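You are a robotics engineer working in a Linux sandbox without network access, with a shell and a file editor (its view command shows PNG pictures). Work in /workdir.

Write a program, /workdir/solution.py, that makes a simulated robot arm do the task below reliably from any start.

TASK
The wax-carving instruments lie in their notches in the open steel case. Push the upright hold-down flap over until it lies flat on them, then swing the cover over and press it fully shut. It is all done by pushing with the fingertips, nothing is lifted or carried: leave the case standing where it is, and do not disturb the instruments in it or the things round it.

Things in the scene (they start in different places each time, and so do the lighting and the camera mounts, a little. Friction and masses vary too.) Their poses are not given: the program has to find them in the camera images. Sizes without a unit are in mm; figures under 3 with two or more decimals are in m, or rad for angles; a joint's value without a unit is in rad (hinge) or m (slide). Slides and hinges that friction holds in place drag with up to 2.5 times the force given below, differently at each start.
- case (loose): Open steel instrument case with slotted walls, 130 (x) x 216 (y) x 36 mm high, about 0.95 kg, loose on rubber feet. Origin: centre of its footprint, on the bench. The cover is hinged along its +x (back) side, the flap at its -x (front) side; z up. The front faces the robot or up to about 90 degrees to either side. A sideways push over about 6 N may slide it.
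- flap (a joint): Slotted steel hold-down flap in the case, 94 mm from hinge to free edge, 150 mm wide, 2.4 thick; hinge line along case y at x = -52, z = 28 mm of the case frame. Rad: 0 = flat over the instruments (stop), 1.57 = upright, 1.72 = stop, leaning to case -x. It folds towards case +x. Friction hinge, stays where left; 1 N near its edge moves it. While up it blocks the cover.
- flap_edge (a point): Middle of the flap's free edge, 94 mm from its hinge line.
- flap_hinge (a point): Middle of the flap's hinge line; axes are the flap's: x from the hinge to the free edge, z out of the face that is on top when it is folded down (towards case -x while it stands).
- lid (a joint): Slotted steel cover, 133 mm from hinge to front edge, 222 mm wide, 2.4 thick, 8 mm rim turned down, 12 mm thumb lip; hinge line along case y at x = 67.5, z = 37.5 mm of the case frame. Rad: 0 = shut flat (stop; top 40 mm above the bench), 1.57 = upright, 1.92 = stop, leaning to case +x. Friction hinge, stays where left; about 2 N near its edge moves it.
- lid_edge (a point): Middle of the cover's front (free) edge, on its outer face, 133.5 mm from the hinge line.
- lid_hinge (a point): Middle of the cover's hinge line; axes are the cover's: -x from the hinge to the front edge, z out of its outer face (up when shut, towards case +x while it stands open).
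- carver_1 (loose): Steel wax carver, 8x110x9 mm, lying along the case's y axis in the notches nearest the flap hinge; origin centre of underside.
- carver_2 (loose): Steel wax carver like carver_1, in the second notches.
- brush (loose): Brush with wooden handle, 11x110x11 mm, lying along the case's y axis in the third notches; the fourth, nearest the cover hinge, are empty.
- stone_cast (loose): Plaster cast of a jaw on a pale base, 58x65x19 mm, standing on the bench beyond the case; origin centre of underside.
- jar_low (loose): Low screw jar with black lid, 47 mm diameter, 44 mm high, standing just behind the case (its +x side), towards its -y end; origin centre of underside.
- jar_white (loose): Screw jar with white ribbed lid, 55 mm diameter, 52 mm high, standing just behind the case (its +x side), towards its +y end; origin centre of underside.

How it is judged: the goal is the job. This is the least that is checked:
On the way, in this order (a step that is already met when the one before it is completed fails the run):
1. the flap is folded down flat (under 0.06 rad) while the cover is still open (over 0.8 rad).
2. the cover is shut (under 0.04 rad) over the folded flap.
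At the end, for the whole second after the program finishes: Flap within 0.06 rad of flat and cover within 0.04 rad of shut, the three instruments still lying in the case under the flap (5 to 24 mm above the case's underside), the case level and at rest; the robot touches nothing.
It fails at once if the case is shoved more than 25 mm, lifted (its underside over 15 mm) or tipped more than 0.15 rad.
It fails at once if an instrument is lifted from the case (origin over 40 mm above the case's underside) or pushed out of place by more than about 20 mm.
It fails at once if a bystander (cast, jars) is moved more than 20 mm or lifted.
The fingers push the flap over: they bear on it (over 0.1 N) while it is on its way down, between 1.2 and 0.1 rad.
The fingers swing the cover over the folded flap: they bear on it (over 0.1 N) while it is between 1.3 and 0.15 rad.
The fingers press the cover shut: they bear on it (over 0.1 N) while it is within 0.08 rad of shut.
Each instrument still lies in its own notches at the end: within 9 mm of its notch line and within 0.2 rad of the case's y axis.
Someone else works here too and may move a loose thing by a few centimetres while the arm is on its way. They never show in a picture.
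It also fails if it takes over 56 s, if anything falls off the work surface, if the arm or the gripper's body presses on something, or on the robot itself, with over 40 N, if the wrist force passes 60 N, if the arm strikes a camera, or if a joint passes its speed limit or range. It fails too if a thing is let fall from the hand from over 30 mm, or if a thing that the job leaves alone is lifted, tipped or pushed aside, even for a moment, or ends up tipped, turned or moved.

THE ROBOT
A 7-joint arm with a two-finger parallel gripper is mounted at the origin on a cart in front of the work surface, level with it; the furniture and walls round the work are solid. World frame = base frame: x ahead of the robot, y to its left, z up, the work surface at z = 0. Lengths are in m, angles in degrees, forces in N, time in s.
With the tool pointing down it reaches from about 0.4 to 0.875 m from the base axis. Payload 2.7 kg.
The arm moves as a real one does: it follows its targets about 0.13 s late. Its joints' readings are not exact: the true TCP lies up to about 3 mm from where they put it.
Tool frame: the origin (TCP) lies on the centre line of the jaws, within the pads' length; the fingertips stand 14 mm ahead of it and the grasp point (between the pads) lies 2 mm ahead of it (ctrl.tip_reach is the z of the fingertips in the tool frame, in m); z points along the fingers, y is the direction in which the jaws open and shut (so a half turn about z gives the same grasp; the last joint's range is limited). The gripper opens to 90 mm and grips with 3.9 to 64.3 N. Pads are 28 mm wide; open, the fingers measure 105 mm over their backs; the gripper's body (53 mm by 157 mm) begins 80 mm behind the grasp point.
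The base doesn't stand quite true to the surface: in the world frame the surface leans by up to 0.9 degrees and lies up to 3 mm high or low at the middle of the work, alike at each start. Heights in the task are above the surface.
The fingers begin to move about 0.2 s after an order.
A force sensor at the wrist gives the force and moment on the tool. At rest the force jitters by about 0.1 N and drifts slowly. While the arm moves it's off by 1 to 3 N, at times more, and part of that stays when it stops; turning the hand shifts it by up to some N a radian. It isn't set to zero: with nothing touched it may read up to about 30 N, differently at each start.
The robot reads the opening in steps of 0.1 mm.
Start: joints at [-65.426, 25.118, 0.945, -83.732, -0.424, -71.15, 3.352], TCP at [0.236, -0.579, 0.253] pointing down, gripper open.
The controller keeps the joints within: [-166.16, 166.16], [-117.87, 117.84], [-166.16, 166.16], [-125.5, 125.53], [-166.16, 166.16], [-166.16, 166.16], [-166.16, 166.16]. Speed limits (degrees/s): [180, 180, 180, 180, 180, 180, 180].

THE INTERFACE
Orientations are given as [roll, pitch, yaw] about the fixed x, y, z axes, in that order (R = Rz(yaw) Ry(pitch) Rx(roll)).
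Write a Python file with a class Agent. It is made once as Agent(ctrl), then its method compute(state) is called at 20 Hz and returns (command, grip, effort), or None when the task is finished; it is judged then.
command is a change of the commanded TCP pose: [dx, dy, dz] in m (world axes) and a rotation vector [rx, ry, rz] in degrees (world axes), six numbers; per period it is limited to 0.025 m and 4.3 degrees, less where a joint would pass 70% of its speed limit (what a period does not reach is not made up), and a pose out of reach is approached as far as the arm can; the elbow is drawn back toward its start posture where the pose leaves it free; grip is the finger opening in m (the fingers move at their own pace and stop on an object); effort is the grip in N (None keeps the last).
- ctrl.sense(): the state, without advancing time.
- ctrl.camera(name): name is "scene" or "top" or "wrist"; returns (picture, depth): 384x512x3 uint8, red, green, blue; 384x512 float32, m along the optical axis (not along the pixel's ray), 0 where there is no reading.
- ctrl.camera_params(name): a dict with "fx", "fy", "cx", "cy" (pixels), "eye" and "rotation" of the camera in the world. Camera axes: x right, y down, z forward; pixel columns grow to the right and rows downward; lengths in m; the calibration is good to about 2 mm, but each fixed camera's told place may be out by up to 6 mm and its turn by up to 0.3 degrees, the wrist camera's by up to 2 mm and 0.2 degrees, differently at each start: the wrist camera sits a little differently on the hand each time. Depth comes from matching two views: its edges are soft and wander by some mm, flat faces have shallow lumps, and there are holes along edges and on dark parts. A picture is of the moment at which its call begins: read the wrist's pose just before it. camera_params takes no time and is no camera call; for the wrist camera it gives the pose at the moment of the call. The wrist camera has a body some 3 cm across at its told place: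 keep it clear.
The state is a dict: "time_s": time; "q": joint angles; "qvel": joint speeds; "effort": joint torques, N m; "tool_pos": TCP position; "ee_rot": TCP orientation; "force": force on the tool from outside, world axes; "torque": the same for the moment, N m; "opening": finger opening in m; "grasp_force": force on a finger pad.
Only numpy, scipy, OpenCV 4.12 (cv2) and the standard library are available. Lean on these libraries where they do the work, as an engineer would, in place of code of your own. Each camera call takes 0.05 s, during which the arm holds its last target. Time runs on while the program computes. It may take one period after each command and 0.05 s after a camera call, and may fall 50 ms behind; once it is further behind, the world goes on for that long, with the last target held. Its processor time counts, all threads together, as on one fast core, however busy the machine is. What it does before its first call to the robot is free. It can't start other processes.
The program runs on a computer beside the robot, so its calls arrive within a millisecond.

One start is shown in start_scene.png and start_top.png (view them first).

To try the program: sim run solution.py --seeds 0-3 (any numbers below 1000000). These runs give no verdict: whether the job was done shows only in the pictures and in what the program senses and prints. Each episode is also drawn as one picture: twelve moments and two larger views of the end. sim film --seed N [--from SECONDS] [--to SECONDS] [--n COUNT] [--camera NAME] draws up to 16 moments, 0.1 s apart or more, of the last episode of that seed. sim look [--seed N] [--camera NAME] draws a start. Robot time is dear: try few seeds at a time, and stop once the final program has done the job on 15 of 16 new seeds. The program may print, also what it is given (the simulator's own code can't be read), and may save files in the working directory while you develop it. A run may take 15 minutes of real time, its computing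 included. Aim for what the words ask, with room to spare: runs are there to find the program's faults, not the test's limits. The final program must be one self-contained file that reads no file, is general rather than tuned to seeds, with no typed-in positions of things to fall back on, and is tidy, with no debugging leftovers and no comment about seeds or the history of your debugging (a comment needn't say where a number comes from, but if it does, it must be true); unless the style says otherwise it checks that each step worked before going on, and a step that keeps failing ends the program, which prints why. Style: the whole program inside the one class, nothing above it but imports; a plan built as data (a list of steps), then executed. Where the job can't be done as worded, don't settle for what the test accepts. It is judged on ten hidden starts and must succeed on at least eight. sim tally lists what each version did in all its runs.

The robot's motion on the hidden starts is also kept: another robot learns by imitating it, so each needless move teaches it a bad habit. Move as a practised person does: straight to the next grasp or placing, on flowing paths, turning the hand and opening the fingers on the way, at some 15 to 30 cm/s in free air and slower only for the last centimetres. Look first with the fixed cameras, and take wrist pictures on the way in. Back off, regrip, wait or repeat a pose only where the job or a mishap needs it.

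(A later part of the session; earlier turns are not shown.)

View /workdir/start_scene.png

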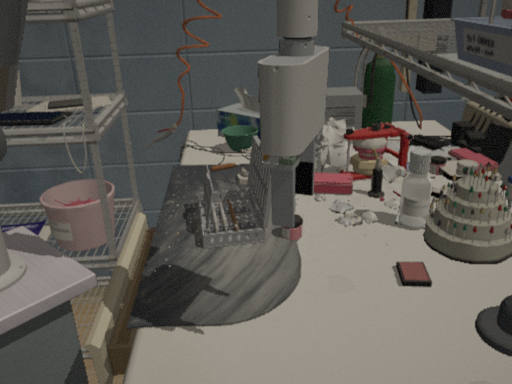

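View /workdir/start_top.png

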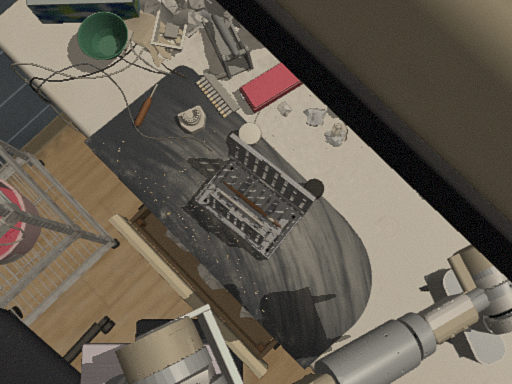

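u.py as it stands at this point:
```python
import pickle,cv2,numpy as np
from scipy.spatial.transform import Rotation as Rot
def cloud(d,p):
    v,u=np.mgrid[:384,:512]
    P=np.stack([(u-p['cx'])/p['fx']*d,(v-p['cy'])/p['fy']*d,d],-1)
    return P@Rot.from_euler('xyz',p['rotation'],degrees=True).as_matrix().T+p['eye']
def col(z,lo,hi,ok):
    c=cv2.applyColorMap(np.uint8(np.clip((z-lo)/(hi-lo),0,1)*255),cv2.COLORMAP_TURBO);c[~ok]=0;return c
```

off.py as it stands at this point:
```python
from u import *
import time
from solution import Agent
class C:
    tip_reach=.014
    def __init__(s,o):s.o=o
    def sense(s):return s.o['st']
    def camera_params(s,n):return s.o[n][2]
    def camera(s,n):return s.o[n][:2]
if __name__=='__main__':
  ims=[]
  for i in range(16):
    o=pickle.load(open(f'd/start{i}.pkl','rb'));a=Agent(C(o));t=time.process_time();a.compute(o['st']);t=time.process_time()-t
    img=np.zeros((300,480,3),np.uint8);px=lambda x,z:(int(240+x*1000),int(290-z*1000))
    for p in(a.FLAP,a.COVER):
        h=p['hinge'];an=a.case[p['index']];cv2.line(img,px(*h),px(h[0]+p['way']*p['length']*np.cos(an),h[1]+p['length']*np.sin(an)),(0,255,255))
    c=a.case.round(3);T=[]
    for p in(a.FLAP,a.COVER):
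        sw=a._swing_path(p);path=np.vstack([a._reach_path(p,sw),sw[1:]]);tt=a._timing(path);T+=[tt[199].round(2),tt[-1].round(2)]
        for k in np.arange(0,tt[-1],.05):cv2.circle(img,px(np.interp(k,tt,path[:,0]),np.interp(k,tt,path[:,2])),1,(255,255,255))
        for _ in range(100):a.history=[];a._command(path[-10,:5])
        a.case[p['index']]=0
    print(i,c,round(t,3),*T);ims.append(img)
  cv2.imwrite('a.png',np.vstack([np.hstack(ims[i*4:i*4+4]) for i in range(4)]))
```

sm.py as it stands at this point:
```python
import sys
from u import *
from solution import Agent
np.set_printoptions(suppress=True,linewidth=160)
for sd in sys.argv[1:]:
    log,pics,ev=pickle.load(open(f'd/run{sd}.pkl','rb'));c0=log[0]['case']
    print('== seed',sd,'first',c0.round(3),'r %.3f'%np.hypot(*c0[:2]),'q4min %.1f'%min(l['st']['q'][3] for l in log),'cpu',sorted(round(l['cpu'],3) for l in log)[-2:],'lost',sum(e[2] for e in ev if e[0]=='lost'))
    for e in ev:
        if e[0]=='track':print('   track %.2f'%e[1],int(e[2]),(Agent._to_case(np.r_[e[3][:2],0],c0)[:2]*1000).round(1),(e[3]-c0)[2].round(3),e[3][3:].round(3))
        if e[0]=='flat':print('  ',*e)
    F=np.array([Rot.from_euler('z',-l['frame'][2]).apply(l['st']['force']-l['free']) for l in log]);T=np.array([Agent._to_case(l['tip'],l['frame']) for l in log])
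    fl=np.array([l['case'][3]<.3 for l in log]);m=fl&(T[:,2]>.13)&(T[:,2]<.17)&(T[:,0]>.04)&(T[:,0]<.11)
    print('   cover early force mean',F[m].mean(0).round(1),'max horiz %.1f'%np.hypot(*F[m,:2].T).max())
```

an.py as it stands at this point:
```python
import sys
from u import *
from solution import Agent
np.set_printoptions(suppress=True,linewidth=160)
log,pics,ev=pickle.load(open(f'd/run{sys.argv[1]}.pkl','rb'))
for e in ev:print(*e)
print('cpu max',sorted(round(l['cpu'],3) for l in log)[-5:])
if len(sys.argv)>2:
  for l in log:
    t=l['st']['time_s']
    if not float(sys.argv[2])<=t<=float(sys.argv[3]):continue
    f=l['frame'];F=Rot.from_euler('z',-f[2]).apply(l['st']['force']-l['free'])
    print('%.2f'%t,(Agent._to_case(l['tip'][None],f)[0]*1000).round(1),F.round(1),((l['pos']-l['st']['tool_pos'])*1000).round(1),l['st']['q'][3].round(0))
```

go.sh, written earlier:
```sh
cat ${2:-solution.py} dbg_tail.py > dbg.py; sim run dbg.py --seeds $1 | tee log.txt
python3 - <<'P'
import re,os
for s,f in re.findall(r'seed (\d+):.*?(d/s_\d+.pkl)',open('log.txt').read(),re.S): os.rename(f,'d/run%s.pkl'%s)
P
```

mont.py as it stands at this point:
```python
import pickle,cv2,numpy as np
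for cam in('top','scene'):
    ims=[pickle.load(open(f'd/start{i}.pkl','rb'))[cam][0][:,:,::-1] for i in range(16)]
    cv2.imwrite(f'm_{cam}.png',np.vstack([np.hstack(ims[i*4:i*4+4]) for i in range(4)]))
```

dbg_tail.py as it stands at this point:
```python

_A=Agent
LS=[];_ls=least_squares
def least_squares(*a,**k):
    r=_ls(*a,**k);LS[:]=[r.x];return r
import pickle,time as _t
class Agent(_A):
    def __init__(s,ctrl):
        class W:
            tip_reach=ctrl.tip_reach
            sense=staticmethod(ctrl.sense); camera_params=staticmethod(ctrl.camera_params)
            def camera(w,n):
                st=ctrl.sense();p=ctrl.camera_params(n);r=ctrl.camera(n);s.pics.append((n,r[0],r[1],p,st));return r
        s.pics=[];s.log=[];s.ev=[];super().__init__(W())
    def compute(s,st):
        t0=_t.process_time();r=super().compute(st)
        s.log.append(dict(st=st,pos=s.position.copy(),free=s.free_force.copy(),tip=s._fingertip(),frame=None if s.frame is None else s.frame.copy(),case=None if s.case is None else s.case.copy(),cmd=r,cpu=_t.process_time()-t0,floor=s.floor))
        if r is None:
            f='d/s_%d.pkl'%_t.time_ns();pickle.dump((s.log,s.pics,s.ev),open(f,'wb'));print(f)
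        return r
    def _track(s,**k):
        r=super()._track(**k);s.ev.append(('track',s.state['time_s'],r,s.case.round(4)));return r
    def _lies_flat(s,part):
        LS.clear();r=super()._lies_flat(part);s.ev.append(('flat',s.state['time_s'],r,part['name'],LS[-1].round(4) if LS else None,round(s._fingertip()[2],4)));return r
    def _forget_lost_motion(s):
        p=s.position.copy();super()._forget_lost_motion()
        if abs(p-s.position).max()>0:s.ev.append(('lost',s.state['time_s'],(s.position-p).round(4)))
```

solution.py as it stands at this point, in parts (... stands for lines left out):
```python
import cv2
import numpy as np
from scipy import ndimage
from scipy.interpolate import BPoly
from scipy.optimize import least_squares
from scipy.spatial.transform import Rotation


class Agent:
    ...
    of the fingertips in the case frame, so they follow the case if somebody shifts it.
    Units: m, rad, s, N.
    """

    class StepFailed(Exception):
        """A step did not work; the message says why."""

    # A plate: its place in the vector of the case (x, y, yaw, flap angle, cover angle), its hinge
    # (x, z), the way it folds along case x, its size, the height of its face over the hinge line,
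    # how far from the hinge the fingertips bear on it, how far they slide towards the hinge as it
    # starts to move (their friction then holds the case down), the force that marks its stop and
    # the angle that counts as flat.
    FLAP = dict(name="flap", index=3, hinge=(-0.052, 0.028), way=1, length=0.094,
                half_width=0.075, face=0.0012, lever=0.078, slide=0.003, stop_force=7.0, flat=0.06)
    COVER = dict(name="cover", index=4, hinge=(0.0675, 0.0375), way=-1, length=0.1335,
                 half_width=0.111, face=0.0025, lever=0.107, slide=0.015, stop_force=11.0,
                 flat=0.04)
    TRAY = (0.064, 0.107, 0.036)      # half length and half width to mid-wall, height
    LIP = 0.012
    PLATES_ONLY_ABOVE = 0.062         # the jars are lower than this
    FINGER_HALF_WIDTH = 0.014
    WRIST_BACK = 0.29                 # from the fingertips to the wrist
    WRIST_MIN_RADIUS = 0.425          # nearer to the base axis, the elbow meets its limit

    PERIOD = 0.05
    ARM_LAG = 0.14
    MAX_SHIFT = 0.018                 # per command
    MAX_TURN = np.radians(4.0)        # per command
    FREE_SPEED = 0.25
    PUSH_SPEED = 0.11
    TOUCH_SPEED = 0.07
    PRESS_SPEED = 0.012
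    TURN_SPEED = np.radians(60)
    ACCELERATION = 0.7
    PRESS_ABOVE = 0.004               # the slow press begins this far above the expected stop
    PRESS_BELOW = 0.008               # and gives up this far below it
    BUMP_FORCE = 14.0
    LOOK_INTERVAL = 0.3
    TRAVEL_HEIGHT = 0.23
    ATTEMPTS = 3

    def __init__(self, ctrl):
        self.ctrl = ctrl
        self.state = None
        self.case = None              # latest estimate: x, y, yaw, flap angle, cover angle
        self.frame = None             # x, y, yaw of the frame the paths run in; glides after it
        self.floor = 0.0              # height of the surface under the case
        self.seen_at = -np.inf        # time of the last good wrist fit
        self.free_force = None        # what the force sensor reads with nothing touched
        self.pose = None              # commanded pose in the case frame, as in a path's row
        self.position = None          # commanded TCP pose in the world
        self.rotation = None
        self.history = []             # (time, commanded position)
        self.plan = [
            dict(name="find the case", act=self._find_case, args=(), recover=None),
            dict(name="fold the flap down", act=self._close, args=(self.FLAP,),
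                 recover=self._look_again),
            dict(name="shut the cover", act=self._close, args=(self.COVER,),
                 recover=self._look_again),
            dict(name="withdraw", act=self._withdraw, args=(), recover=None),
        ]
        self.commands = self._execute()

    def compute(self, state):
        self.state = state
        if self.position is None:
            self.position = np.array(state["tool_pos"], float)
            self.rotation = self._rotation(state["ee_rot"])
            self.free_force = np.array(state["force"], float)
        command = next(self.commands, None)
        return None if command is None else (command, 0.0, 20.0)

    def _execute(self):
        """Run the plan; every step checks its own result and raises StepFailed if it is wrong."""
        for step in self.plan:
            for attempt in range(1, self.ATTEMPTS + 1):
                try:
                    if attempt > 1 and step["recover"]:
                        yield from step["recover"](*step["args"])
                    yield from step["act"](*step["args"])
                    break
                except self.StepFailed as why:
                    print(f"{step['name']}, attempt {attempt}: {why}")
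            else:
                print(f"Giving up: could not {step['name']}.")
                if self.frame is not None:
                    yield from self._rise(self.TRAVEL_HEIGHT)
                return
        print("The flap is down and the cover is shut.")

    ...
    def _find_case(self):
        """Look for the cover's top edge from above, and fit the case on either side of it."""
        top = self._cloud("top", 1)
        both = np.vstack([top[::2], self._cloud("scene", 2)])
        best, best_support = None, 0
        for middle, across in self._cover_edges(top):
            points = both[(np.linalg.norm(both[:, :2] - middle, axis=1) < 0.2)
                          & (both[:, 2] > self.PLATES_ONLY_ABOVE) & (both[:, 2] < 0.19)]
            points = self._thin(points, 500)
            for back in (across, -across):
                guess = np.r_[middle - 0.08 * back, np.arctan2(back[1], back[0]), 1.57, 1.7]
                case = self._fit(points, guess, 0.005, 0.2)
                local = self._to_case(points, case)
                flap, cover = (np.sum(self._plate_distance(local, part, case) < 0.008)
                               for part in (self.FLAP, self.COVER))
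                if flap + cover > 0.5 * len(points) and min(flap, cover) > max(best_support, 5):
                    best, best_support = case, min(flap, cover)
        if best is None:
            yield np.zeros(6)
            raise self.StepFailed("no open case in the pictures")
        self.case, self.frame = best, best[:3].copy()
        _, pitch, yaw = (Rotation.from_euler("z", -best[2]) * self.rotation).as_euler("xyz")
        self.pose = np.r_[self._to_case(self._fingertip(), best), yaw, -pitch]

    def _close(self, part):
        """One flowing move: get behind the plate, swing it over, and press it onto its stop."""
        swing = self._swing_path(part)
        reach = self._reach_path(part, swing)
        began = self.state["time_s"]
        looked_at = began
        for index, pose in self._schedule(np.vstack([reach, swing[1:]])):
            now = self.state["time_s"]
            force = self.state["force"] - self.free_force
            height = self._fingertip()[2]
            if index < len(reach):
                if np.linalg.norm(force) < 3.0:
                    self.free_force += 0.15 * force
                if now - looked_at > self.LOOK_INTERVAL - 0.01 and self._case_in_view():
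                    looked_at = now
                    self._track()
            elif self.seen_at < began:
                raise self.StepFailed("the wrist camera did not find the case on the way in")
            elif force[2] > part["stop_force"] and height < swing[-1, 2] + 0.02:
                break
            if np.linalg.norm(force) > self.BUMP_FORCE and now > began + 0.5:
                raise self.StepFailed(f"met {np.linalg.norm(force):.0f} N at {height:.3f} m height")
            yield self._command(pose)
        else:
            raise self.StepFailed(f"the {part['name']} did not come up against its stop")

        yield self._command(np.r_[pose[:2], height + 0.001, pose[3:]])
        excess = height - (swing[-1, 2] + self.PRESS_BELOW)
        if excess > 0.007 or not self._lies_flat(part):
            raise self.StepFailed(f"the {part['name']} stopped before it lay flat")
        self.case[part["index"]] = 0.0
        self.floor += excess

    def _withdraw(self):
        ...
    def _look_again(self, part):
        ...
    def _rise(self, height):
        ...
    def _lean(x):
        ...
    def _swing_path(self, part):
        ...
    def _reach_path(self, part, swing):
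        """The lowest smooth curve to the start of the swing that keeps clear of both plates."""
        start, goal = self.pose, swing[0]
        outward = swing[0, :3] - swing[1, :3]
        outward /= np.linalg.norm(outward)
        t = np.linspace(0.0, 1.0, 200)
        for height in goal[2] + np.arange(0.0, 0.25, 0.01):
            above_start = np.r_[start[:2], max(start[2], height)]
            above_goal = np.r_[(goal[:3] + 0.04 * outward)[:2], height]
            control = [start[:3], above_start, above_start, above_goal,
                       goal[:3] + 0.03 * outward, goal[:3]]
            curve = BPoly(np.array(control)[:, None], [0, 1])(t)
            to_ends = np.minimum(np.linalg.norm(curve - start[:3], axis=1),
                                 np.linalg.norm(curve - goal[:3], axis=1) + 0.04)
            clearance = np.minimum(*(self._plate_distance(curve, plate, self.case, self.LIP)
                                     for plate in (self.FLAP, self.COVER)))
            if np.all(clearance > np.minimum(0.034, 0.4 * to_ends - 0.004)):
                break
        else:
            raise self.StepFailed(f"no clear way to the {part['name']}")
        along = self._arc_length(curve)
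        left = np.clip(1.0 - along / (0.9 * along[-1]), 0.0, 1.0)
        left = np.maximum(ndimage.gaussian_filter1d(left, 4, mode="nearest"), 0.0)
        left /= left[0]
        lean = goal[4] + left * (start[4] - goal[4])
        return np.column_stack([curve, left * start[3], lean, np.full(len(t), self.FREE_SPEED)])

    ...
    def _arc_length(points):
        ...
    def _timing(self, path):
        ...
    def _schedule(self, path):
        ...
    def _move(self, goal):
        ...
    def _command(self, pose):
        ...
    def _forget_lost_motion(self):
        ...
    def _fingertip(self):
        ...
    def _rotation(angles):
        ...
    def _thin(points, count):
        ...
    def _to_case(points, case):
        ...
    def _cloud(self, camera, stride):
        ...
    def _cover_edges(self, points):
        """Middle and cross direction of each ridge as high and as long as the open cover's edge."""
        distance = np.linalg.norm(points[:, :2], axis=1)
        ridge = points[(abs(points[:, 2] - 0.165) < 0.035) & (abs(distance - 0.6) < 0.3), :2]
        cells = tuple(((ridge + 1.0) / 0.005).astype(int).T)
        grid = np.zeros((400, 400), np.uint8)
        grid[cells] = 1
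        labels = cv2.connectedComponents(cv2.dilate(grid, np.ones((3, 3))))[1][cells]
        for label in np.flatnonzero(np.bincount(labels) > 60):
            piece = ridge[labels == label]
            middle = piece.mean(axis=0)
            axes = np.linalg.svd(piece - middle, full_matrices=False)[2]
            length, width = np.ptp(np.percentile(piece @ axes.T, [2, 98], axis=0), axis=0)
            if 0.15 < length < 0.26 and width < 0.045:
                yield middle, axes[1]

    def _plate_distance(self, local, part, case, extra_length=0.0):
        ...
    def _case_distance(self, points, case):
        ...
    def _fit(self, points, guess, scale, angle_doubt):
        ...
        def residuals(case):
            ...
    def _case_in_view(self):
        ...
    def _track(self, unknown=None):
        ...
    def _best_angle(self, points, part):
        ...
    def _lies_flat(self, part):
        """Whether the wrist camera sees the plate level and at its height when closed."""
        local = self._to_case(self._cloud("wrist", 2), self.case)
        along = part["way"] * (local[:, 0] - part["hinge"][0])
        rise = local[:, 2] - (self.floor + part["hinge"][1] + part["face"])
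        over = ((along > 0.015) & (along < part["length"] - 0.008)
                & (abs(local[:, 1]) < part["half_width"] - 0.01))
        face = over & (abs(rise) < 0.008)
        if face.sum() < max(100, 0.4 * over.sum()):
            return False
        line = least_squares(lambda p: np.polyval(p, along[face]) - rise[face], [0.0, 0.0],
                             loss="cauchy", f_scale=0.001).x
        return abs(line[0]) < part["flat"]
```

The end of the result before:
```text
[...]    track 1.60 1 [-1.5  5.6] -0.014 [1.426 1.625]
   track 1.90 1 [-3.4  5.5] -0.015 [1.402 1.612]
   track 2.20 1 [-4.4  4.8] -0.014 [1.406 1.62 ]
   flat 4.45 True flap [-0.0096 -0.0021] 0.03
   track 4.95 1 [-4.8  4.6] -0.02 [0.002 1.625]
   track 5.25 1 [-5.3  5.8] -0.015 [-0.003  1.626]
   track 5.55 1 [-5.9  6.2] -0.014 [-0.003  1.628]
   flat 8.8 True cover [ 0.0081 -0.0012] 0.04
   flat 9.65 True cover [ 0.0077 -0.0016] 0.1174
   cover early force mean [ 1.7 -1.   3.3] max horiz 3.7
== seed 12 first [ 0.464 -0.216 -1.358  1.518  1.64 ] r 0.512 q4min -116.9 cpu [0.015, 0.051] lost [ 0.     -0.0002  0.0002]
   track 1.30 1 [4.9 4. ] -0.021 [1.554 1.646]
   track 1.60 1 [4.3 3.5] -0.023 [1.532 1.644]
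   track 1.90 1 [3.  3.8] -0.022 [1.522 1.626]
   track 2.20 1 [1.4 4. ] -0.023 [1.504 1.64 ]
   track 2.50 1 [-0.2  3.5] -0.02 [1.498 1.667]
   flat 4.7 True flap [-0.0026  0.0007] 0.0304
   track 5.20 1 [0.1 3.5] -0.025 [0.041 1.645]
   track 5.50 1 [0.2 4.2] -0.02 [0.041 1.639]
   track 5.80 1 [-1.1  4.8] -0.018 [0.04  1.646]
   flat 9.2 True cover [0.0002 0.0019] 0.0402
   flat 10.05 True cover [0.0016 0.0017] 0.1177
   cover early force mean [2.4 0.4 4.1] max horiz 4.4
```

```bash
cd /workdir; cat > v4.py <<'E'
from u import *
from solution import Agent
from off import C
rows=[]
for sd in (0,2,1,11):
    log,pics,ev=pickle.load(open(f'd/run{sd}.pkl','rb'));e=[e for e in ev if e[0]=='flat'][0]
    n,im,d,p,st=min(pics,key=lambda k:abs(k[4]['time_s']-e[1]));c=[l for l in log if l['st']['time_s']>=e[1]][0]['case']
    a=Agent(C({'st':st,'wrist':(im,d,p)}));X=a._to_case(a._cloud('wrist',1),c);X=X[(abs(X[:,0])<.06)&(abs(X[:,1])<.08)&(abs(X[:,2]-.03)<.02)]
    img=np.zeros((500,400,3),np.uint8);k=((240+X[:,1]*3000).astype(int),(200+X[:,0]*3000).astype(int));img[k]=col(X[:,2:],.024,.036,np.ones((len(X),1),bool))[:,0]
    s=np.zeros((250,400,3),np.uint8);s[(125-(X[:,2]-.03)*6000).astype(int),k[1]]=255
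    rows.append(np.vstack([cv2.dilate(img,np.ones((2,2))),s]))
cv2.imwrite('a.png',np.hstack(rows))
E
python3 v4.py
```

View /workdir/a.png

View /workdir/pics/film_24_0.png

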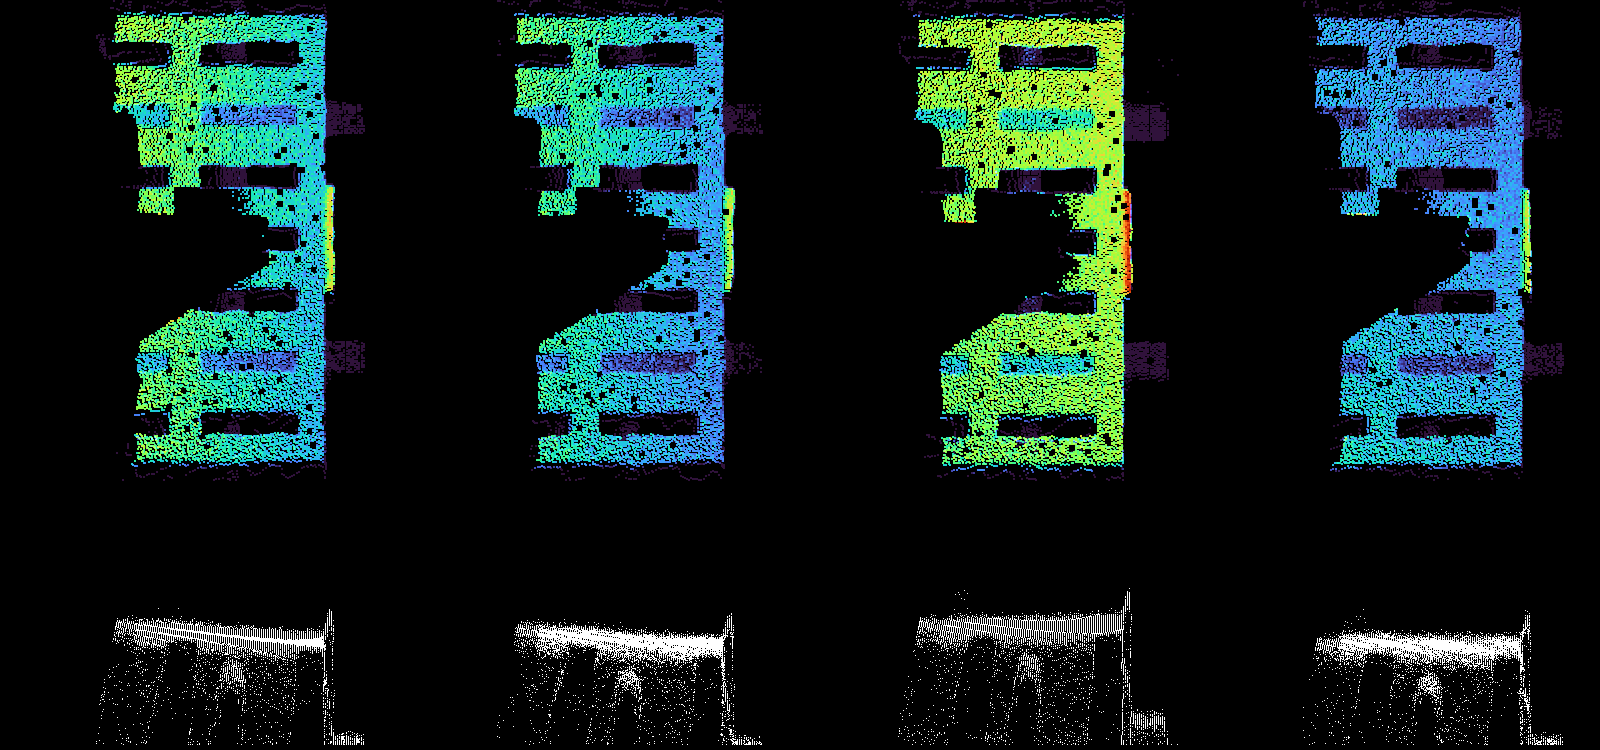

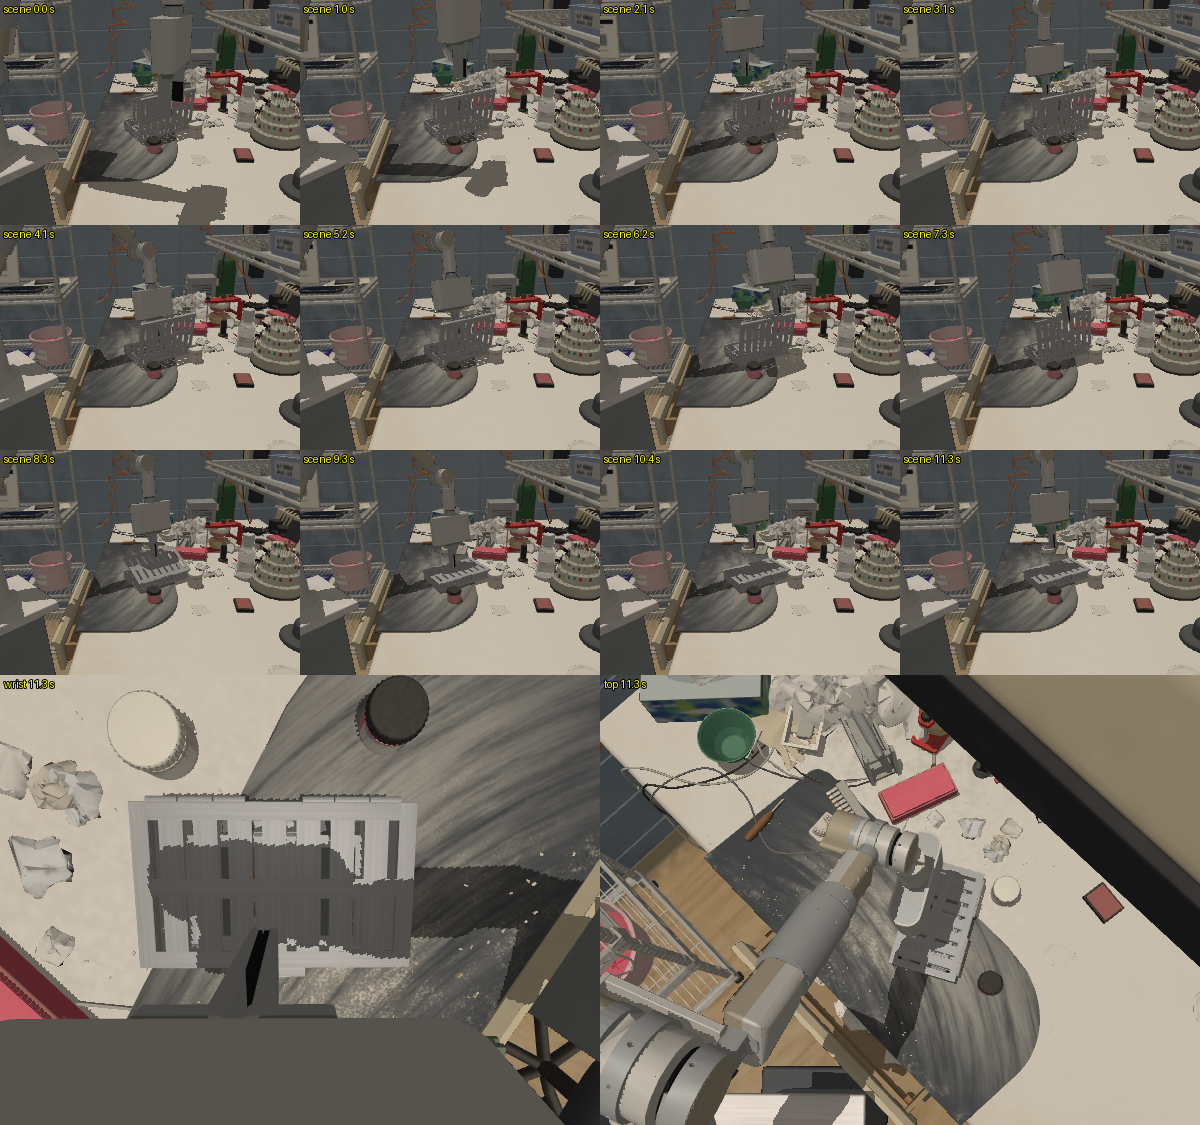

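```bash
cd /workdir; python3 - <<'E'
s=open('solution.py').read()
def rep(a,b):
    global s
    assert s.count(a)==1,(a,s.count(a));s=s.replace(a,b)
rep(s[s.index("    # A plate: its place"):s.index("    TRAY =")],'''    # A plate: its place in the vector of the case (x, y, yaw, flap angle, cover angle), its hinge
    # (x, z), the way it folds along case x, its size, and the height of its face over the hinge.
    # lever: how far from the hinge the fingertips bear on it.
    # slide: how far they slide towards the hinge at first; their friction holds the case down.
    # stop_force, slack: the force that marks its stop, and how much too high that may be felt.
    # slope: the most it may seem to slope in a depth picture when it is closed.
    FLAP = dict(name="flap", index=3, hinge=(-0.052, 0.028), way=1,
                length=0.094, half_width=0.075, face=0.0012,
                lever=0.078, slide=0.003, stop_force=7.0, slack=0.005, slope=0.09)
    COVER = dict(name="cover", index=4, hinge=(0.0675, 0.0375), way=-1,
                 length=0.1335, half_width=0.111, face=0.0025,
                 lever=0.107, slide=0.015, stop_force=11.0, slack=0.0035, slope=0.05)
''')
rep('excess > 0.007','excess > part["slack"]')
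rep('abs(line[0]) < part["flat"]','line[0] < part["slope"]')
open('solution.py','w').write(s)
E
sh go.sh 4-10 | grep -v -e drawn -e pkl -e printed; python3 sm.py 4 5 6 7 8 9 10
```

```text
seed 4: ran (11.5 s)
  peaks (forces smoothed over 0.04 s; joint_speed as a share of its limit): {'wrist_N': 14.98, 'joint_speed': 0.27}
    The flap is down and the cover is shut.
seed 5: ran (11.4 s)
  peaks (forces smoothed over 0.04 s; joint_speed as a share of its limit): {'wrist_N': 17.45, 'joint_speed': 0.2}
    The flap is down and the cover is shut.
seed 6: ran (11.1 s)
  peaks (forces smoothed over 0.04 s; joint_speed as a share of its limit): {'wrist_N': 15.47, 'joint_speed': 0.2}
    The flap is down and the cover is shut.
seed 7: ran (11.5 s)
  peaks (forces smoothed over 0.04 s; joint_speed as a share of its limit): {'wrist_N': 18.23, 'joint_speed': 0.23}
    The flap is down and the cover is shut.
seed 8: ran (10.85 s)
  peaks (forces smoothed over 0.04 s; joint_speed as a share of its limit): {'wrist_N': 15.51, 'joint_speed': 0.22}
    The flap is down and the cover is shut.
seed 9: ran (10.8 s)
  peaks (forces smoothed over 0.04 s; joint_speed as a share of its limit): {'wrist_N': 14.88, 'joint_speed': 0.24}
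    The flap is down and the cover is shut.
seed 10: ran (11.4 s)
  peaks (forces smoothed over 0.04 s; joint_speed as a share of its limit): {'wrist_N': 16.9, 'joint_speed': 0.24}
    The flap is down and the cover is shut.
7 run
== seed 4 first [ 0.505 -0.274 -1.671  1.64   1.741] r 0.574 q4min -106.0 cpu [0.016, 0.056] lost [-0.0005 -0.0008  0.001 ]
   track 1.15 1 [0.2 4.2] 0.01 [1.627 1.756]
   track 1.45 1 [-0.5  4.1] 0.005 [1.59  1.755]
   track 1.75 1 [-2.4  5.2] 0.008 [1.557 1.744]
   track 2.05 1 [-3.2  5.2] 0.007 [1.56  1.748]
   track 2.35 1 [-3.9  4.8] 0.005 [1.557 1.76 ]
   track 2.65 1 [-5.   4.5] 0.006 [1.55  1.759]
   flat 4.75 True flap [-0.0421  0.0006] 0.0306
   track 5.25 1 [-3.   3.6] 0.006 [0.006 1.751]
   track 5.55 1 [-3.5  4.7] 0.011 [0.006 1.753]
   track 5.85 1 [-3.2  4.3] 0.01 [0.009 1.747]
   flat 9.3 True cover [ 0.0064 -0.001 ] 0.0404
   flat 10.15 True cover [ 0.0073 -0.001 ] 0.1173
   cover early force mean [1.5 0.  3.2] max horiz 2.9
== seed 5 first [ 0.504 -0.237 -1.083  1.62   1.703] r 0.557 q4min -115.6 cpu [0.016, 0.054] lost 0
   track 1.20 1 [-1.4 -1.8] 0.008 [1.524 1.712]
   track 1.50 1 [-2.  -1.6] 0.008 [1.522 1.716]
   track 1.80 1 [-2.4 -1.7] 0.011 [1.524 1.721]
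   track 2.10 1 [-3.9 -0.5] 0.014 [1.517 1.746]
   track 2.40 1 [-5.2 -1. ] 0.012 [1.51  1.705]
   flat 4.6 True flap [ 0.0041 -0.0015] 0.0308
   track 5.10 1 [-3.4 -1. ] 0.008 [0.014 1.72 ]
   track 5.40 1 [-3.8 -0.7] 0.013 [0.011 1.723]
   track 5.70 1 [-3.6 -0.1] 0.014 [0.006 1.719]
   flat 9.2 True cover [-0.004  -0.0002] 0.0403
   flat 10.05 True cover [-0.0017 -0.0002] 0.118
   cover early force mean [2.2 0.6 3.1] max horiz 3.4
== seed 6 first [ 0.486 -0.294 -0.813  1.56   1.708] r 0.568 q4min -116.9 cpu [0.015, 0.048] lost 0
   track 1.25 1 [-3.6  2.6] -0.007 [1.492 1.738]
   track 1.55 1 [-4.8  2.8] 0.002 [1.481 1.755]
   track 1.85 1 [-5.6  2.9] 0.006 [1.482 1.784]
   flat 4.25 True flap [0.0028 0.    ] 0.0305
   track 4.70 1 [-5.   2.8] 0.001 [0.037 1.734]
   track 5.00 1 [-4.5  3.1] 0.002 [0.038 1.729]
   track 5.30 1 [-4.7  3.1] 0.003 [0.032 1.731]
   flat 8.9 True cover [-0.0061  0.002 ] 0.04
   flat 9.75 True cover [-0.0056  0.0018] 0.1181
   cover early force mean [2.4 0.1 4. ] max horiz 3.8
== seed 7 first [ 0.486 -0.225 -1.234  1.514  1.73 ] r 0.536 q4min -115.0 cpu [0.015, 0.058] lost 0
   track 1.15 1 [1.5 3.6] -0.012 [1.545 1.739]
   track 1.45 1 [-0.1  4.4] -0.014 [1.477 1.732]
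   track 1.75 1 [-1.7  4.6] -0.011 [1.463 1.742]
   track 2.05 1 [-1.5  4.9] -0.01 [1.472 1.739]
   track 2.35 1 [-2.9  5.1] -0.006 [1.464 1.768]
   flat 4.65 True flap [-0.001  -0.0003] 0.0306
   track 5.15 1 [-2.   4.6] -0.01 [0.027 1.741]
   track 5.45 1 [-2.2  5.3] -0.007 [0.029 1.738]
   track 5.75 1 [-2.2  4.8] -0.006 [0.02  1.736]
   flat 9.3 True cover [0.0013 0.0008] 0.0403
   flat 10.15 True cover [0.0032 0.0006] 0.1182
   cover early force mean [1.7 0.7 3.2] max horiz 3.0
== seed 8 first [ 0.474 -0.211  0.369  1.666  1.683] r 0.519 q4min -120.3 cpu [0.014, 0.046] lost 0
   track 1.45 1 [-2.7 -1. ] 0.019 [1.687 1.683]
   track 1.75 1 [-1.4 -1. ] 0.019 [1.686 1.683]
   flat 4.05 True flap [ 0.0101 -0.0002] 0.0309
   track 4.50 1 [-1.8 -0.1] 0.014 [0.035 1.696]
   track 4.80 1 [-1.5 -0.4] 0.016 [0.038 1.69 ]
   track 5.10 1 [-2.1  1.7] 0.016 [0.033 1.698]
   flat 8.65 True cover [-0.0132  0.002 ] 0.04
   flat 9.5 True cover [-0.0129  0.0026] 0.1181
   cover early force mean [3.7 0.6 5. ] max horiz 5.6
== seed 9 first [ 0.512 -0.295  0.353  1.606  1.666] r 0.591 q4min -109.5 cpu [0.015, 0.049] lost [-0.0001 -0.0002  0.0001]
   track 1.30 1 [-7.7 -1.3] 0.003 [1.529 1.666]
   track 1.60 1 [-7.4 -1.2] 0.003 [1.528 1.666]
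   flat 4.0 True flap [ 0.0163 -0.0023] 0.0292
   track 4.50 1 [-6.5 -0.8] 0.0 [0.035 1.676]
   track 4.80 1 [-6.   0.6] 0.002 [0.036 1.671]
   track 5.10 1 [-6.3 -0.4] 0.001 [0.034 1.675]
   flat 8.6 True cover [-0.0168  0.0023] 0.0383
   flat 9.45 True cover [-0.0166  0.003 ] 0.1182
   cover early force mean [2.5 0.8 3.2] max horiz 5.1
== seed 10 first [ 0.512 -0.305 -1.471  1.635  1.761] r 0.596 q4min -105.4 cpu [0.019, 0.064] lost [-0.0003 -0.0005  0.0009]
   track 0.95 1 [ 3.3 -1.1] 0.006 [1.628 1.758]
   track 1.25 1 [ 1.7 -0.4] 0.003 [1.602 1.757]
   track 1.55 1 [ 1.  -0.4] 0.009 [1.599 1.745]
   track 1.85 1 [ 1.2 -0. ] 0.007 [1.605 1.744]
   track 2.15 1 [-0.3 -0.3] 0.007 [1.594 1.771]
   track 2.45 1 [-1.  -0.2] 0.008 [1.592 1.77 ]
   flat 4.6 True flap [-0.0351  0.    ] 0.0304
   track 5.10 1 [ 0.7 -0.8] 0.005 [0.002 1.749]
   track 5.40 1 [ 0.6 -0.1] 0.009 [0.003 1.748]
   track 5.70 1 [0.2 0.4] 0.008 [0.001 1.75 ]
   flat 9.2 True cover [ 0.0027 -0.0006] 0.0402
   flat 10.05 True cover [ 0.0036 -0.0006] 0.1173
   cover early force mean [2.  0.3 2.7] max horiz 3.1
```

```bash
cd /workdir; python3 - <<'E'
s=open('solution.py').read()
def rep(a,b):
    global s
    assert s.count(a)==1,(a,s.count(a));s=s.replace(a,b)
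rep("    # slope: the most","    # berth: how far the fingertips keep from both plates on their way to it.\n    # slope: the most")
rep("lever=0.078, slide=0.003, stop_force=7.0, slack=0.005, ","lever=0.078, slide=0.003, stop_force=7.0, slack=0.005, berth=0.048, ")
rep("lever=0.107, slide=0.015, stop_force=11.0, slack=0.0035, ","lever=0.107, slide=0.015, stop_force=11.0, slack=0.0035, berth=0.034, ")
rep("np.minimum(0.034, 0.4","np.minimum(part[\"berth\"], 0.4")
rep("""        looked_at = began
        for index, pose in self._schedule(np.vstack([reach, swing[1:]])):
""","""        next_look = began + self.LOOK_INTERVAL
        free_rows = len(reach) + 10       # the swing begins in free air too
        for index, pose in self._schedule(np.vstack([reach, swing[1:]])):
""")
rep("if index < len(reach):","if index < free_rows:")
rep("""                if now - looked_at > self.LOOK_INTERVAL - 0.01 and self._case_in_view():
                    looked_at = now
                    self._track()
""","""                if now > next_look and self._case_in_view():
                    next_look = now + self.LOOK_INTERVAL * (1.0 if self._track() else 0.5)
""")
rep("LOOK_INTERVAL = 0.3","LOOK_INTERVAL = 0.28")
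open('solution.py','w').write(s)
E
OMP_NUM_THREADS=1 python3 off.py | cut -c1-100
inj(){ cat solution.py > inj.py; cat >> inj.py <<E

_B=Agent
class Agent(_B):
    def _find_case(s):
        yield from super()._find_case()
        d=np.array($2);c=s.case
        c[:2]+=Rotation.from_euler('z',c[2]).apply([d[0],d[1],0])[:2];c[2]+=d[2];s.frame=c[:3].copy()
        s.pose[:3]=s._to_case(s._fingertip(),c);s.pose[3]-=d[2]
E
sh go.sh $1 inj.py | grep -v -e drawn -e pkl -e printed; python3 sm.py $1; }
inj 8 "[.045,0,.1]"; inj 1 "[-.045,.01,-.1]"; inj 6 "[.03,.035,-.15]"; python3 an.py 8 1 2.8 | tail -35
```

```text
0 [ 0.489 -0.303 -1.835  1.633  1.652] 0.048 2.66 5.08 1.75 4.93
1 [ 0.48  -0.206  0.848  1.648  1.711] 0.036 2.28 4.71 1.81 5.05
2 [ 0.468 -0.296 -1.64   1.663  1.729] 0.032 2.61 5.06 1.81 5.06
3 [ 0.461 -0.304 -0.217  1.679  1.709] 0.031 1.77 4.23 1.81 5.05
4 [ 0.505 -0.273 -1.672  1.631  1.745] 0.037 2.75 5.18 1.81 5.08
5 [ 0.501 -0.238 -1.084  1.618  1.704] 0.033 2.61 5.03 1.81 5.04
6 [ 0.487 -0.293 -0.812  1.559  1.709] 0.032 2.1 4.48 1.81 5.05
7 [ 0.486 -0.225 -1.234  1.506  1.729] 0.033 2.66 5.0 1.81 5.06
8 [ 0.473 -0.21   0.362  1.663  1.687] 0.03 1.89 4.34 1.81 5.03
9 [ 0.512 -0.295  0.357  1.604  1.671] 0.032 1.83 4.24 1.81 5.01
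10 [ 0.513 -0.305 -1.47   1.631  1.76 ] 0.036 2.58 5.01 1.81 5.09
11 [ 0.454 -0.272 -1.801  1.393  1.627] 0.031 2.54 4.8 1.75 4.91
12 [ 0.463 -0.216 -1.358  1.515  1.647] 0.034 2.69 5.04 1.75 4.93
13 [ 0.502 -0.231 -1.139  1.651  1.645] 0.035 2.7 5.14 1.75 4.92
14 [ 0.502 -0.281  0.589  1.501  1.599] 0.029 2.03 4.36 1.75 4.88
15 [ 0.492 -0.235 -1.738  1.615  1.64 ] 0.036 2.89 5.31 1.75 4.92
seed 8: ran (11.25 s)
  peaks (forces smoothed over 0.04 s; joint_speed as a share of its limit): {'wrist_N': 15.55, 'joint_speed': 0.21}
    The flap is down and the cover is shut.
1 run
== seed 8 first [ 0.516 -0.195  0.469  1.666  1.683] r 0.551 q4min -119.4 cpu [0.013, 0.044] lost 0
   track 1.55 1 [-47.2   3.8] -0.081 [1.682 1.683]
   track 1.85 1 [-45.2   3.6] -0.087 [1.688 1.683]
   track 2.15 1 [-45.2   3.8] -0.085 [1.689 1.683]
   track 2.45 1 [-46.6   4.8] -0.083 [1.667 1.683]
   flat 4.45 True flap [ 0.0123 -0.0004] 0.0309
   track 4.90 1 [-46.5   5.9] -0.086 [0.036 1.697]
   track 5.20 1 [-46.5   4.1] -0.085 [0.037 1.692]
   track 5.50 1 [-46.4   4.2] -0.084 [0.035 1.693]
   flat 9.05 True cover [-0.0129  0.002 ] 0.04
   flat 9.9 True cover [-0.0131  0.0026] 0.1181
   cover early force mean [3.  0.4 4.7] max horiz 4.5
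seed 1: ran (11.5 s)
  peaks (forces smoothed over 0.04 s; joint_speed as a share of its limit): {'wrist_N': 13.63, 'joint_speed': 0.25}
    The flap is down and the cover is shut.
1 run
== seed 1 first [ 0.443 -0.233  0.754  1.649  1.705] r 0.501 q4min -114.6 cpu [0.015, 0.053] lost [-0.0001 -0.0001  0.    ]
   track 1.55 1 [36.6 18.5] 0.095 [1.597 1.705]
   track 2.05 1 [ 39.8 -14.5] 0.095 [1.6   1.705]
   track 2.35 1 [ 39.6 -14. ] 0.098 [1.593 1.705]
   track 2.65 1 [ 41.9 -13.4] 0.099 [1.603 1.705]
   flat 4.65 True flap [ 0.0092 -0.0001] 0.031
   track 5.15 1 [ 40.7 -13.5] 0.096 [0.03  1.719]
   track 5.45 1 [ 40.6 -14.3] 0.097 [0.036 1.719]
   track 5.75 1 [ 40.9 -13.2] 0.099 [0.037 1.717]
   flat 9.3 True cover [-0.0113  0.0018] 0.0401
   flat 10.15 True cover [-0.0106  0.0025] 0.1184
   cover early force mean [1.7 0.3 3.2] max horiz 3.9
seed 6: ran (11.6 s)
  peaks (forces smoothed over 0.04 s; joint_speed as a share of its limit): {'wrist_N': 16.64, 'joint_speed': 0.2}
    The flap is down and the cover is shut.
1 run
== seed 6 first [ 0.532 -0.292 -0.963  1.56   1.708] r 0.607 q4min -115.7 cpu [0.015, 0.045] lost 0
   track 1.20 1 [-28.3 -37. ] 0.146 [1.492 1.734]
   track 1.50 1 [-28.7 -37.1] 0.149 [1.487 1.736]
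   track 1.80 1 [-28.6 -37. ] 0.15 [1.489 1.736]
   track 2.10 1 [-29.8 -37.3] 0.155 [1.479 1.759]
   track 2.40 1 [-30.1 -36.9] 0.154 [1.487 1.767]
   track 2.70 1 [-30.3 -36.9] 0.153 [1.486 1.767]
   flat 4.75 True flap [ 0.0059 -0.0001] 0.0305
   track 5.20 1 [-29.5 -37. ] 0.15 [0.038 1.733]
   track 5.50 1 [-29.5 -36.2] 0.152 [0.037 1.73 ]
   track 5.80 1 [-29.3 -36.5] 0.153 [0.033 1.728]
   flat 9.4 True cover [-0.0066  0.002 ] 0.04
   flat 10.25 True cover [-0.0058  0.0019] 0.1181
   cover early force mean [2.6 0.2 4.4] max horiz 4.2
flat 9.9 True cover [-0.0131  0.0026] 0.1181
cpu max [0.011, 0.011, 0.012, 0.013, 0.044]
1.00 [-308.3 -129.8  185.2] [-0.1 -2.1 -0.4] [ 20.2  37.3 -16.1] -102.0
1.05 [-299.2 -123.3  181. ] [ 2.4 -1.5  1.1] [ 20.2  37.3 -16. ] -103.0
1.10 [-290.2 -116.8  176.9] [ 1.5 -0.1  0.2] [ 20.2  37.3 -16. ] -104.0
1.15 [-281.1 -110.3  172.8] [ 3.5 -0.1 -0.1] [ 20.2  37.3 -16. ] -105.0
1.20 [-272.  -103.8  168.6] [ 3.1 -1.   0. ] [ 20.2  37.3 -16. ] -106.0
1.25 [-262.9  -97.3  164.5] [ 3.   0.2 -1.5] [ 20.2  37.3 -16. ] -107.0
1.30 [-253.8  -90.8  160.4] [ 3.8 -0.9  0.3] [ 20.3  37.3 -15.9] -108.0
1.35 [-244.7  -84.4  156.3] [ 5.1 -2.3  1.1] [ 20.4  37.3 -15.9] -109.0
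1.40 [-235.5  -78.   152.3] [ 1.  -1.2 -0.3] [ 20.4  37.3 -15.8] -110.0
1.45 [-226.4  -71.6  148.2] [ 1.3 -0.6  1. ] [ 20.5  37.3 -15.8] -110.0
1.50 [-217.2  -65.2  144.1] [ 1.5 -1.4  0.1] [ 20.7  37.3 -15.7] -111.0
1.55 [-208.   -58.9  140. ] [3.1 0.  0.7] [ 20.8  37.2 -15.5] -112.0
1.65 [-185.7  -48.9  132.8] [ 3.4 -0.1 -0.6] [ 7.9 22.1 -9.8] -113.0
1.70 [-174.6  -46.8  130.4] [ 3.4  0.6 -0. ] [ 0.2 17.1 -8.2] -114.0
1.75 [-164.2  -44.4  127.9] [ 5.3 -0.2 -0.8] [-6.8 12.5 -6.5] -114.0
1.80 [-156.8  -41.7  125.7] [4.5 0.3 0.4] [-11.1   8.8  -5.1] -115.0
1.85 [-150.9  -38.9  124.1] [ 3.7  0.5 -0.4] [-13.6   6.4  -4.5] -115.0
1.95 [-150.1  -34.3  122.3] [4.2 0.5 0.2] [-5.6 12.  -6.8] -116.0
2.00 [-149.1  -34.1  121.9] [ 3.3 -0.1  0.4] [-1.6 18.2 -9. ] -117.0
2.05 [-147.1  -32.5  120.7] [ 2.2 -0.7 -0.4] [  3.4  24.  -10.9] -117.0
2.10 [-143.2  -28.4  118.4] [ 3.3  0.8 -0.9] [  8.4  26.9 -11.5] -118.0
2.15 [-138.3  -22.9  115.5] [ 3.2 -0.6  0. ] [ 12.8  26.8 -10.6] -118.0
2.25 [-127.6  -12.1  110.4] [ 5.   1.5 -0.6] [19.1 21.  -5.8] -119.0
2.30 [-121.8   -8.9  109.4] [3.4 0.2 0.2] [19.5 17.7 -3.8] -119.0
2.35 [-114.2   -5.7  109. ] [ 5.  -0.7  1.1] [16.9 13.1 -2.6] -119.0
2.40 [-106.9   -1.3  107.9] [ 5.1  1.8 -0.7] [15.   7.5 -0.8] -119.0
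2.45 [-100.     1.3  107.4] [ 4.5  1.3 -0.7] [12.8  3.8  0.2] -119.0
2.55 [-90.3   0.5 108.5] [4.1 0.6 0.2] [ 9.9  3.5 -0.2] -119.0
2.60 [-87.3  -0.5 108.9] [ 3.8  0.2 -0.3] [10.   4.5 -0.5] -118.0
2.65 [-84.4  -0.6 109.2] [ 3.2  0.5 -0.5] [10.5  4.9 -0.7] -118.0
2.70 [-80.6  -0.8 109.4] [3.8 0.5 0.2] [10.2  4.9 -1.1] -118.0
2.75 [-76.9  -0.9 109.6] [1.3 1.  0.6] [10.1  5.  -1.6] -118.0
2.80 [-73.8  -0.9 109.6] [ 2.8 -0.7  1.6] [11.8  5.7 -2.3] -117.0
```

```bash
cd /workdir; python3 - <<'E'
s=open('solution.py').read()
def rep(a,b):
    global s
    assert s.count(a)==1,(a,s.count(a));s=s.replace(a,b)
rep("import cv2\n","from collections import deque\nfrom functools import partial\n\nimport cv2\n")
rep("        self.free_force = None        # what the force sensor reads with nothing touched\n","        self.free_forces = deque(maxlen=12)   # latest force readings with nothing touched\n")
rep('self.free_force = np.array(state["force"], float)','self.free_forces.append(state["force"])')
rep('self.state["force"] - self.free_force\n','self.state["force"] - np.median(self.free_forces, axis=0)\n')
rep("""                if np.linalg.norm(force) < 3.0:
                    self.free_force += 0.15 * force
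""","""                if under_way:
                    self.free_forces.append(self.state["force"])
""")
rep("""            now = self.state["time_s"]
            force""","""            now = self.state["time_s"]
            under_way = now > began + 0.5     # by then the fingers have left the previous plate
            force""")
rep("if np.linalg.norm(force) > self.BUMP_FORCE and now > began + 0.5:","if under_way and np.linalg.norm(force) > self.BUMP_FORCE:")
rep("BUMP_FORCE = 14.0","BUMP_FORCE = 16.0")
rep("stop_force=7.0","stop_force=8.5")
rep(s[s.index("        self.plan = ["):s.index("        self.commands = ")],'''
        fold_flap, shut_cover = (partial(self._close, part) for part in (self.FLAP, self.COVER))
        see_flap, see_cover = (partial(self._look_again, part) for part in (self.FLAP, self.COVER))
        self.plan = [
            dict(name="find the case", act=self._find_case, before_retry=[]),
            dict(name="fold the flap down", act=fold_flap, before_retry=[see_flap]),
            dict(name="shut the cover", act=shut_cover, before_retry=[see_cover]),
            dict(name="withdraw", act=self._withdraw, before_retry=[see_cover, shut_cover]),
        ]
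''')
rep("""                    if attempt > 1 and step["recover"]:
                        yield from step["recover"](*step["args"])
                    yield from step["act"](*step["args"])
""","""                    for remedy in step["before_retry"] if attempt > 1 else []:
                        yield from remedy()
                    yield from step["act"]()
""")
rep("        for middle, across in self._cover_edges(top):","        for middle, across in list(self._cover_edges(top)) or self._cover_edges(both):")
rep("if 0.15 < length < 0.26","if 0.12 < length < 0.26")
open('solution.py','w').write(s)
E
sed -i 's/free=s.free_force.copy()/free=np.median(s.free_forces,axis=0)/' dbg_tail.py
cat > occ.py <<'E'
from u import *
from solution import Agent
from off import C
import time
np.set_printoptions(suppress=True,precision=3,linewidth=150)
for i in range(16):
    o=pickle.load(open(f'd/start{i}.pkl','rb'));a=Agent(C(o));a.compute(o['st']);c=a.case;im,d,p=o['top'];P=cloud(d,p)
    L=Agent._to_case(P,c);m=(d>0)&(abs(L[...,0]-.08)<.03)&(abs(L[...,1])<.12)&(abs(L[...,2]-.16)<.03)
    v,u=np.mgrid[:384,:512];k=u*.67-v*.74;out=[]
    for fr in(25,50,75,100):
        d2=d.copy();d2[k>np.percentile(k[m],100-fr)]=0;o['top']=(im,d2,p);a=Agent(C(o));t=time.process_time();a.compute(o['st']);t=time.process_time()-t
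        out.append('   none   ' if a.case is None else '%3.0fmm %.2f'%(1000*np.hypot(*(a.case-c)[:2]),abs(a.case-c)[2]))
    print(i,*out,'%.3f'%t,sep=' | ')
E
OMP_NUM_THREADS=1 python3 occ.py
cat solution.py > inj.py; cat >> inj.py <<'E'

_B=Agent
class Agent(_B):
    hit=set()
    def _close(s,part):
        for c in super()._close(part):
            yield c
            p=s.pose
            if part['name'] not in s.hit and abs(p[1])<1e-3 and ((part is s.FLAP and -.01<p[0] and p[2]<.09) or (part is s.COVER and p[0]<.02 and p[2]<.13 and s.state['time_s']>s.seen_at+1 and s.seen_at>s.tf)):
                s.hit.add(part['name']);raise s.StepFailed('injected')
        s.tf=s.state['time_s']
    def _withdraw(s):
        yield from super()._withdraw()
        if 'w' not in s.hit: s.hit.add('w');raise s.StepFailed('injected')
E
sh go.sh 13 inj.py;python3 sm.py 13
```

```text
0 |   0mm 0.01 |    none    |    none    |    none    | 0.011
1 |   3mm 0.00 |   2mm 0.01 |   2mm 0.00 |   4mm 0.02 | 0.020
2 |   2mm 0.00 |    none    |    none    |    none    | 0.012
3 |   5mm 0.01 |    none    |    none    |    none    | 0.013
4 |   2mm 0.00 |    none    |    none    |    none    | 0.012
5 |   1mm 0.00 |  15mm 0.01 |    none    |    none    | 0.012
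6 |   1mm 0.00 |   1mm 0.00 |   3mm 0.00 |    none    | 0.014
7 |   1mm 0.00 |    none    |    none    |    none    | 0.012
8 |   1mm 0.01 |   4mm 0.04 |   6mm 0.05 |   6mm 0.02 | 0.021
9 |   8mm 0.00 |    none    |    none    |    none    | 0.012
10 |   2mm 0.00 |   1mm 0.00 |   2mm 0.00 |   3mm 0.00 | 0.030
11 |   1mm 0.00 |   7mm 0.01 |   9mm 0.01 |   4mm 0.00 | 0.024
12 |   1mm 0.00 |    none    |    none    |    none    | 0.011
13 |   0mm 0.00 |   3mm 0.00 |    none    |    none    | 0.013
14 |   4mm 0.01 |    none    |    none    |    none    | 0.011
15 |   1mm 0.01 |  10mm 0.03 |  53mm 0.04 |  47mm 0.03 | 0.025
seed 13: ran (21.8 s)
  peaks (forces smoothed over 0.04 s; joint_speed as a share of its limit): {'wrist_N': 15.97, 'joint_speed': 0.25}
  printed:
    fold the flap down, attempt 1: injected
    shut the cover, attempt 1: injected
    withdraw, attempt 1: injected
    The flap is down and the cover is shut.
    d/s_1799217254831187380.pkl
seed 13 drawn, picture: /workdir/pics/film_37_13.png
1 run
== seed 13 first [ 0.502 -0.231 -1.14   1.645  1.648] r 0.553 q4min -114.9 cpu [0.016, 0.049] lost [0.0003 0.0002 0.0011]
   track 1.10 1 [1.9 1.5] -0.009 [1.612 1.666]
   track 1.40 1 [1.1 1.7] -0.007 [1.594 1.661]
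   track 1.70 1 [0.2 2.2] -0.01 [1.59  1.649]
   track 2.00 1 [-1.2  2.3] -0.003 [1.577 1.658]
   track 2.30 1 [-2.4  2.1] 0.002 [1.571 1.676]
   track 2.60 1 [-3.5  2.4] -0.0 [1.567 1.658]
   track 5.55 1 [-2.9  2.7] 0.001 [0.774 1.666]
   track 5.85 1 [-2.7  3. ] -0.001 [0.777 1.665]
   track 6.15 1 [-2.8  2.5] 0.002 [0.778 1.664]
   track 6.45 1 [-3.4  1.9] -0.003 [0.775 1.675]
   flat 7.85 True flap [0.0006 0.0003] 0.0307
   track 8.35 1 [-2.9  2.7] -0.003 [0.039 1.66 ]
   track 8.65 1 [-2.7  2.7] 0.001 [0.039 1.656]
   track 8.95 1 [-3.1  3.7] 0.0 [0.036 1.657]
   track 12.60 1 [0.3 1.5] -0.01 [0.048 0.965]
   track 12.90 1 [0.4 3.4] -0.01 [0.057 0.964]
   track 13.20 1 [0.5 3.4] -0.011 [0.054 0.962]
   flat 15.5 True cover [-0.0045  0.0019] 0.0404
   flat 16.35 True cover [-0.0033  0.0018] 0.1171
   track 17.75 1 [-0.3  2.4] -0.03 [0.055 0.044]
   track 18.05 0 [-0.3  2.4] -0.03 [0.055 0.044]
   track 18.20 0 [-0.3  2.4] -0.03 [0.055 0.044]
   track 18.35 0 [-0.3  2.4] -0.03 [0.055 0.044]
   track 18.50 0 [-0.3  2.4] -0.03 [0.055 0.044]
   flat 19.6 True cover [-0.0042  0.0018] 0.0401
   flat 20.45 True cover [-0.0026  0.0016] 0.1168
   cover early force mean [1.9 1.  3.1] max horiz 3.8
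```

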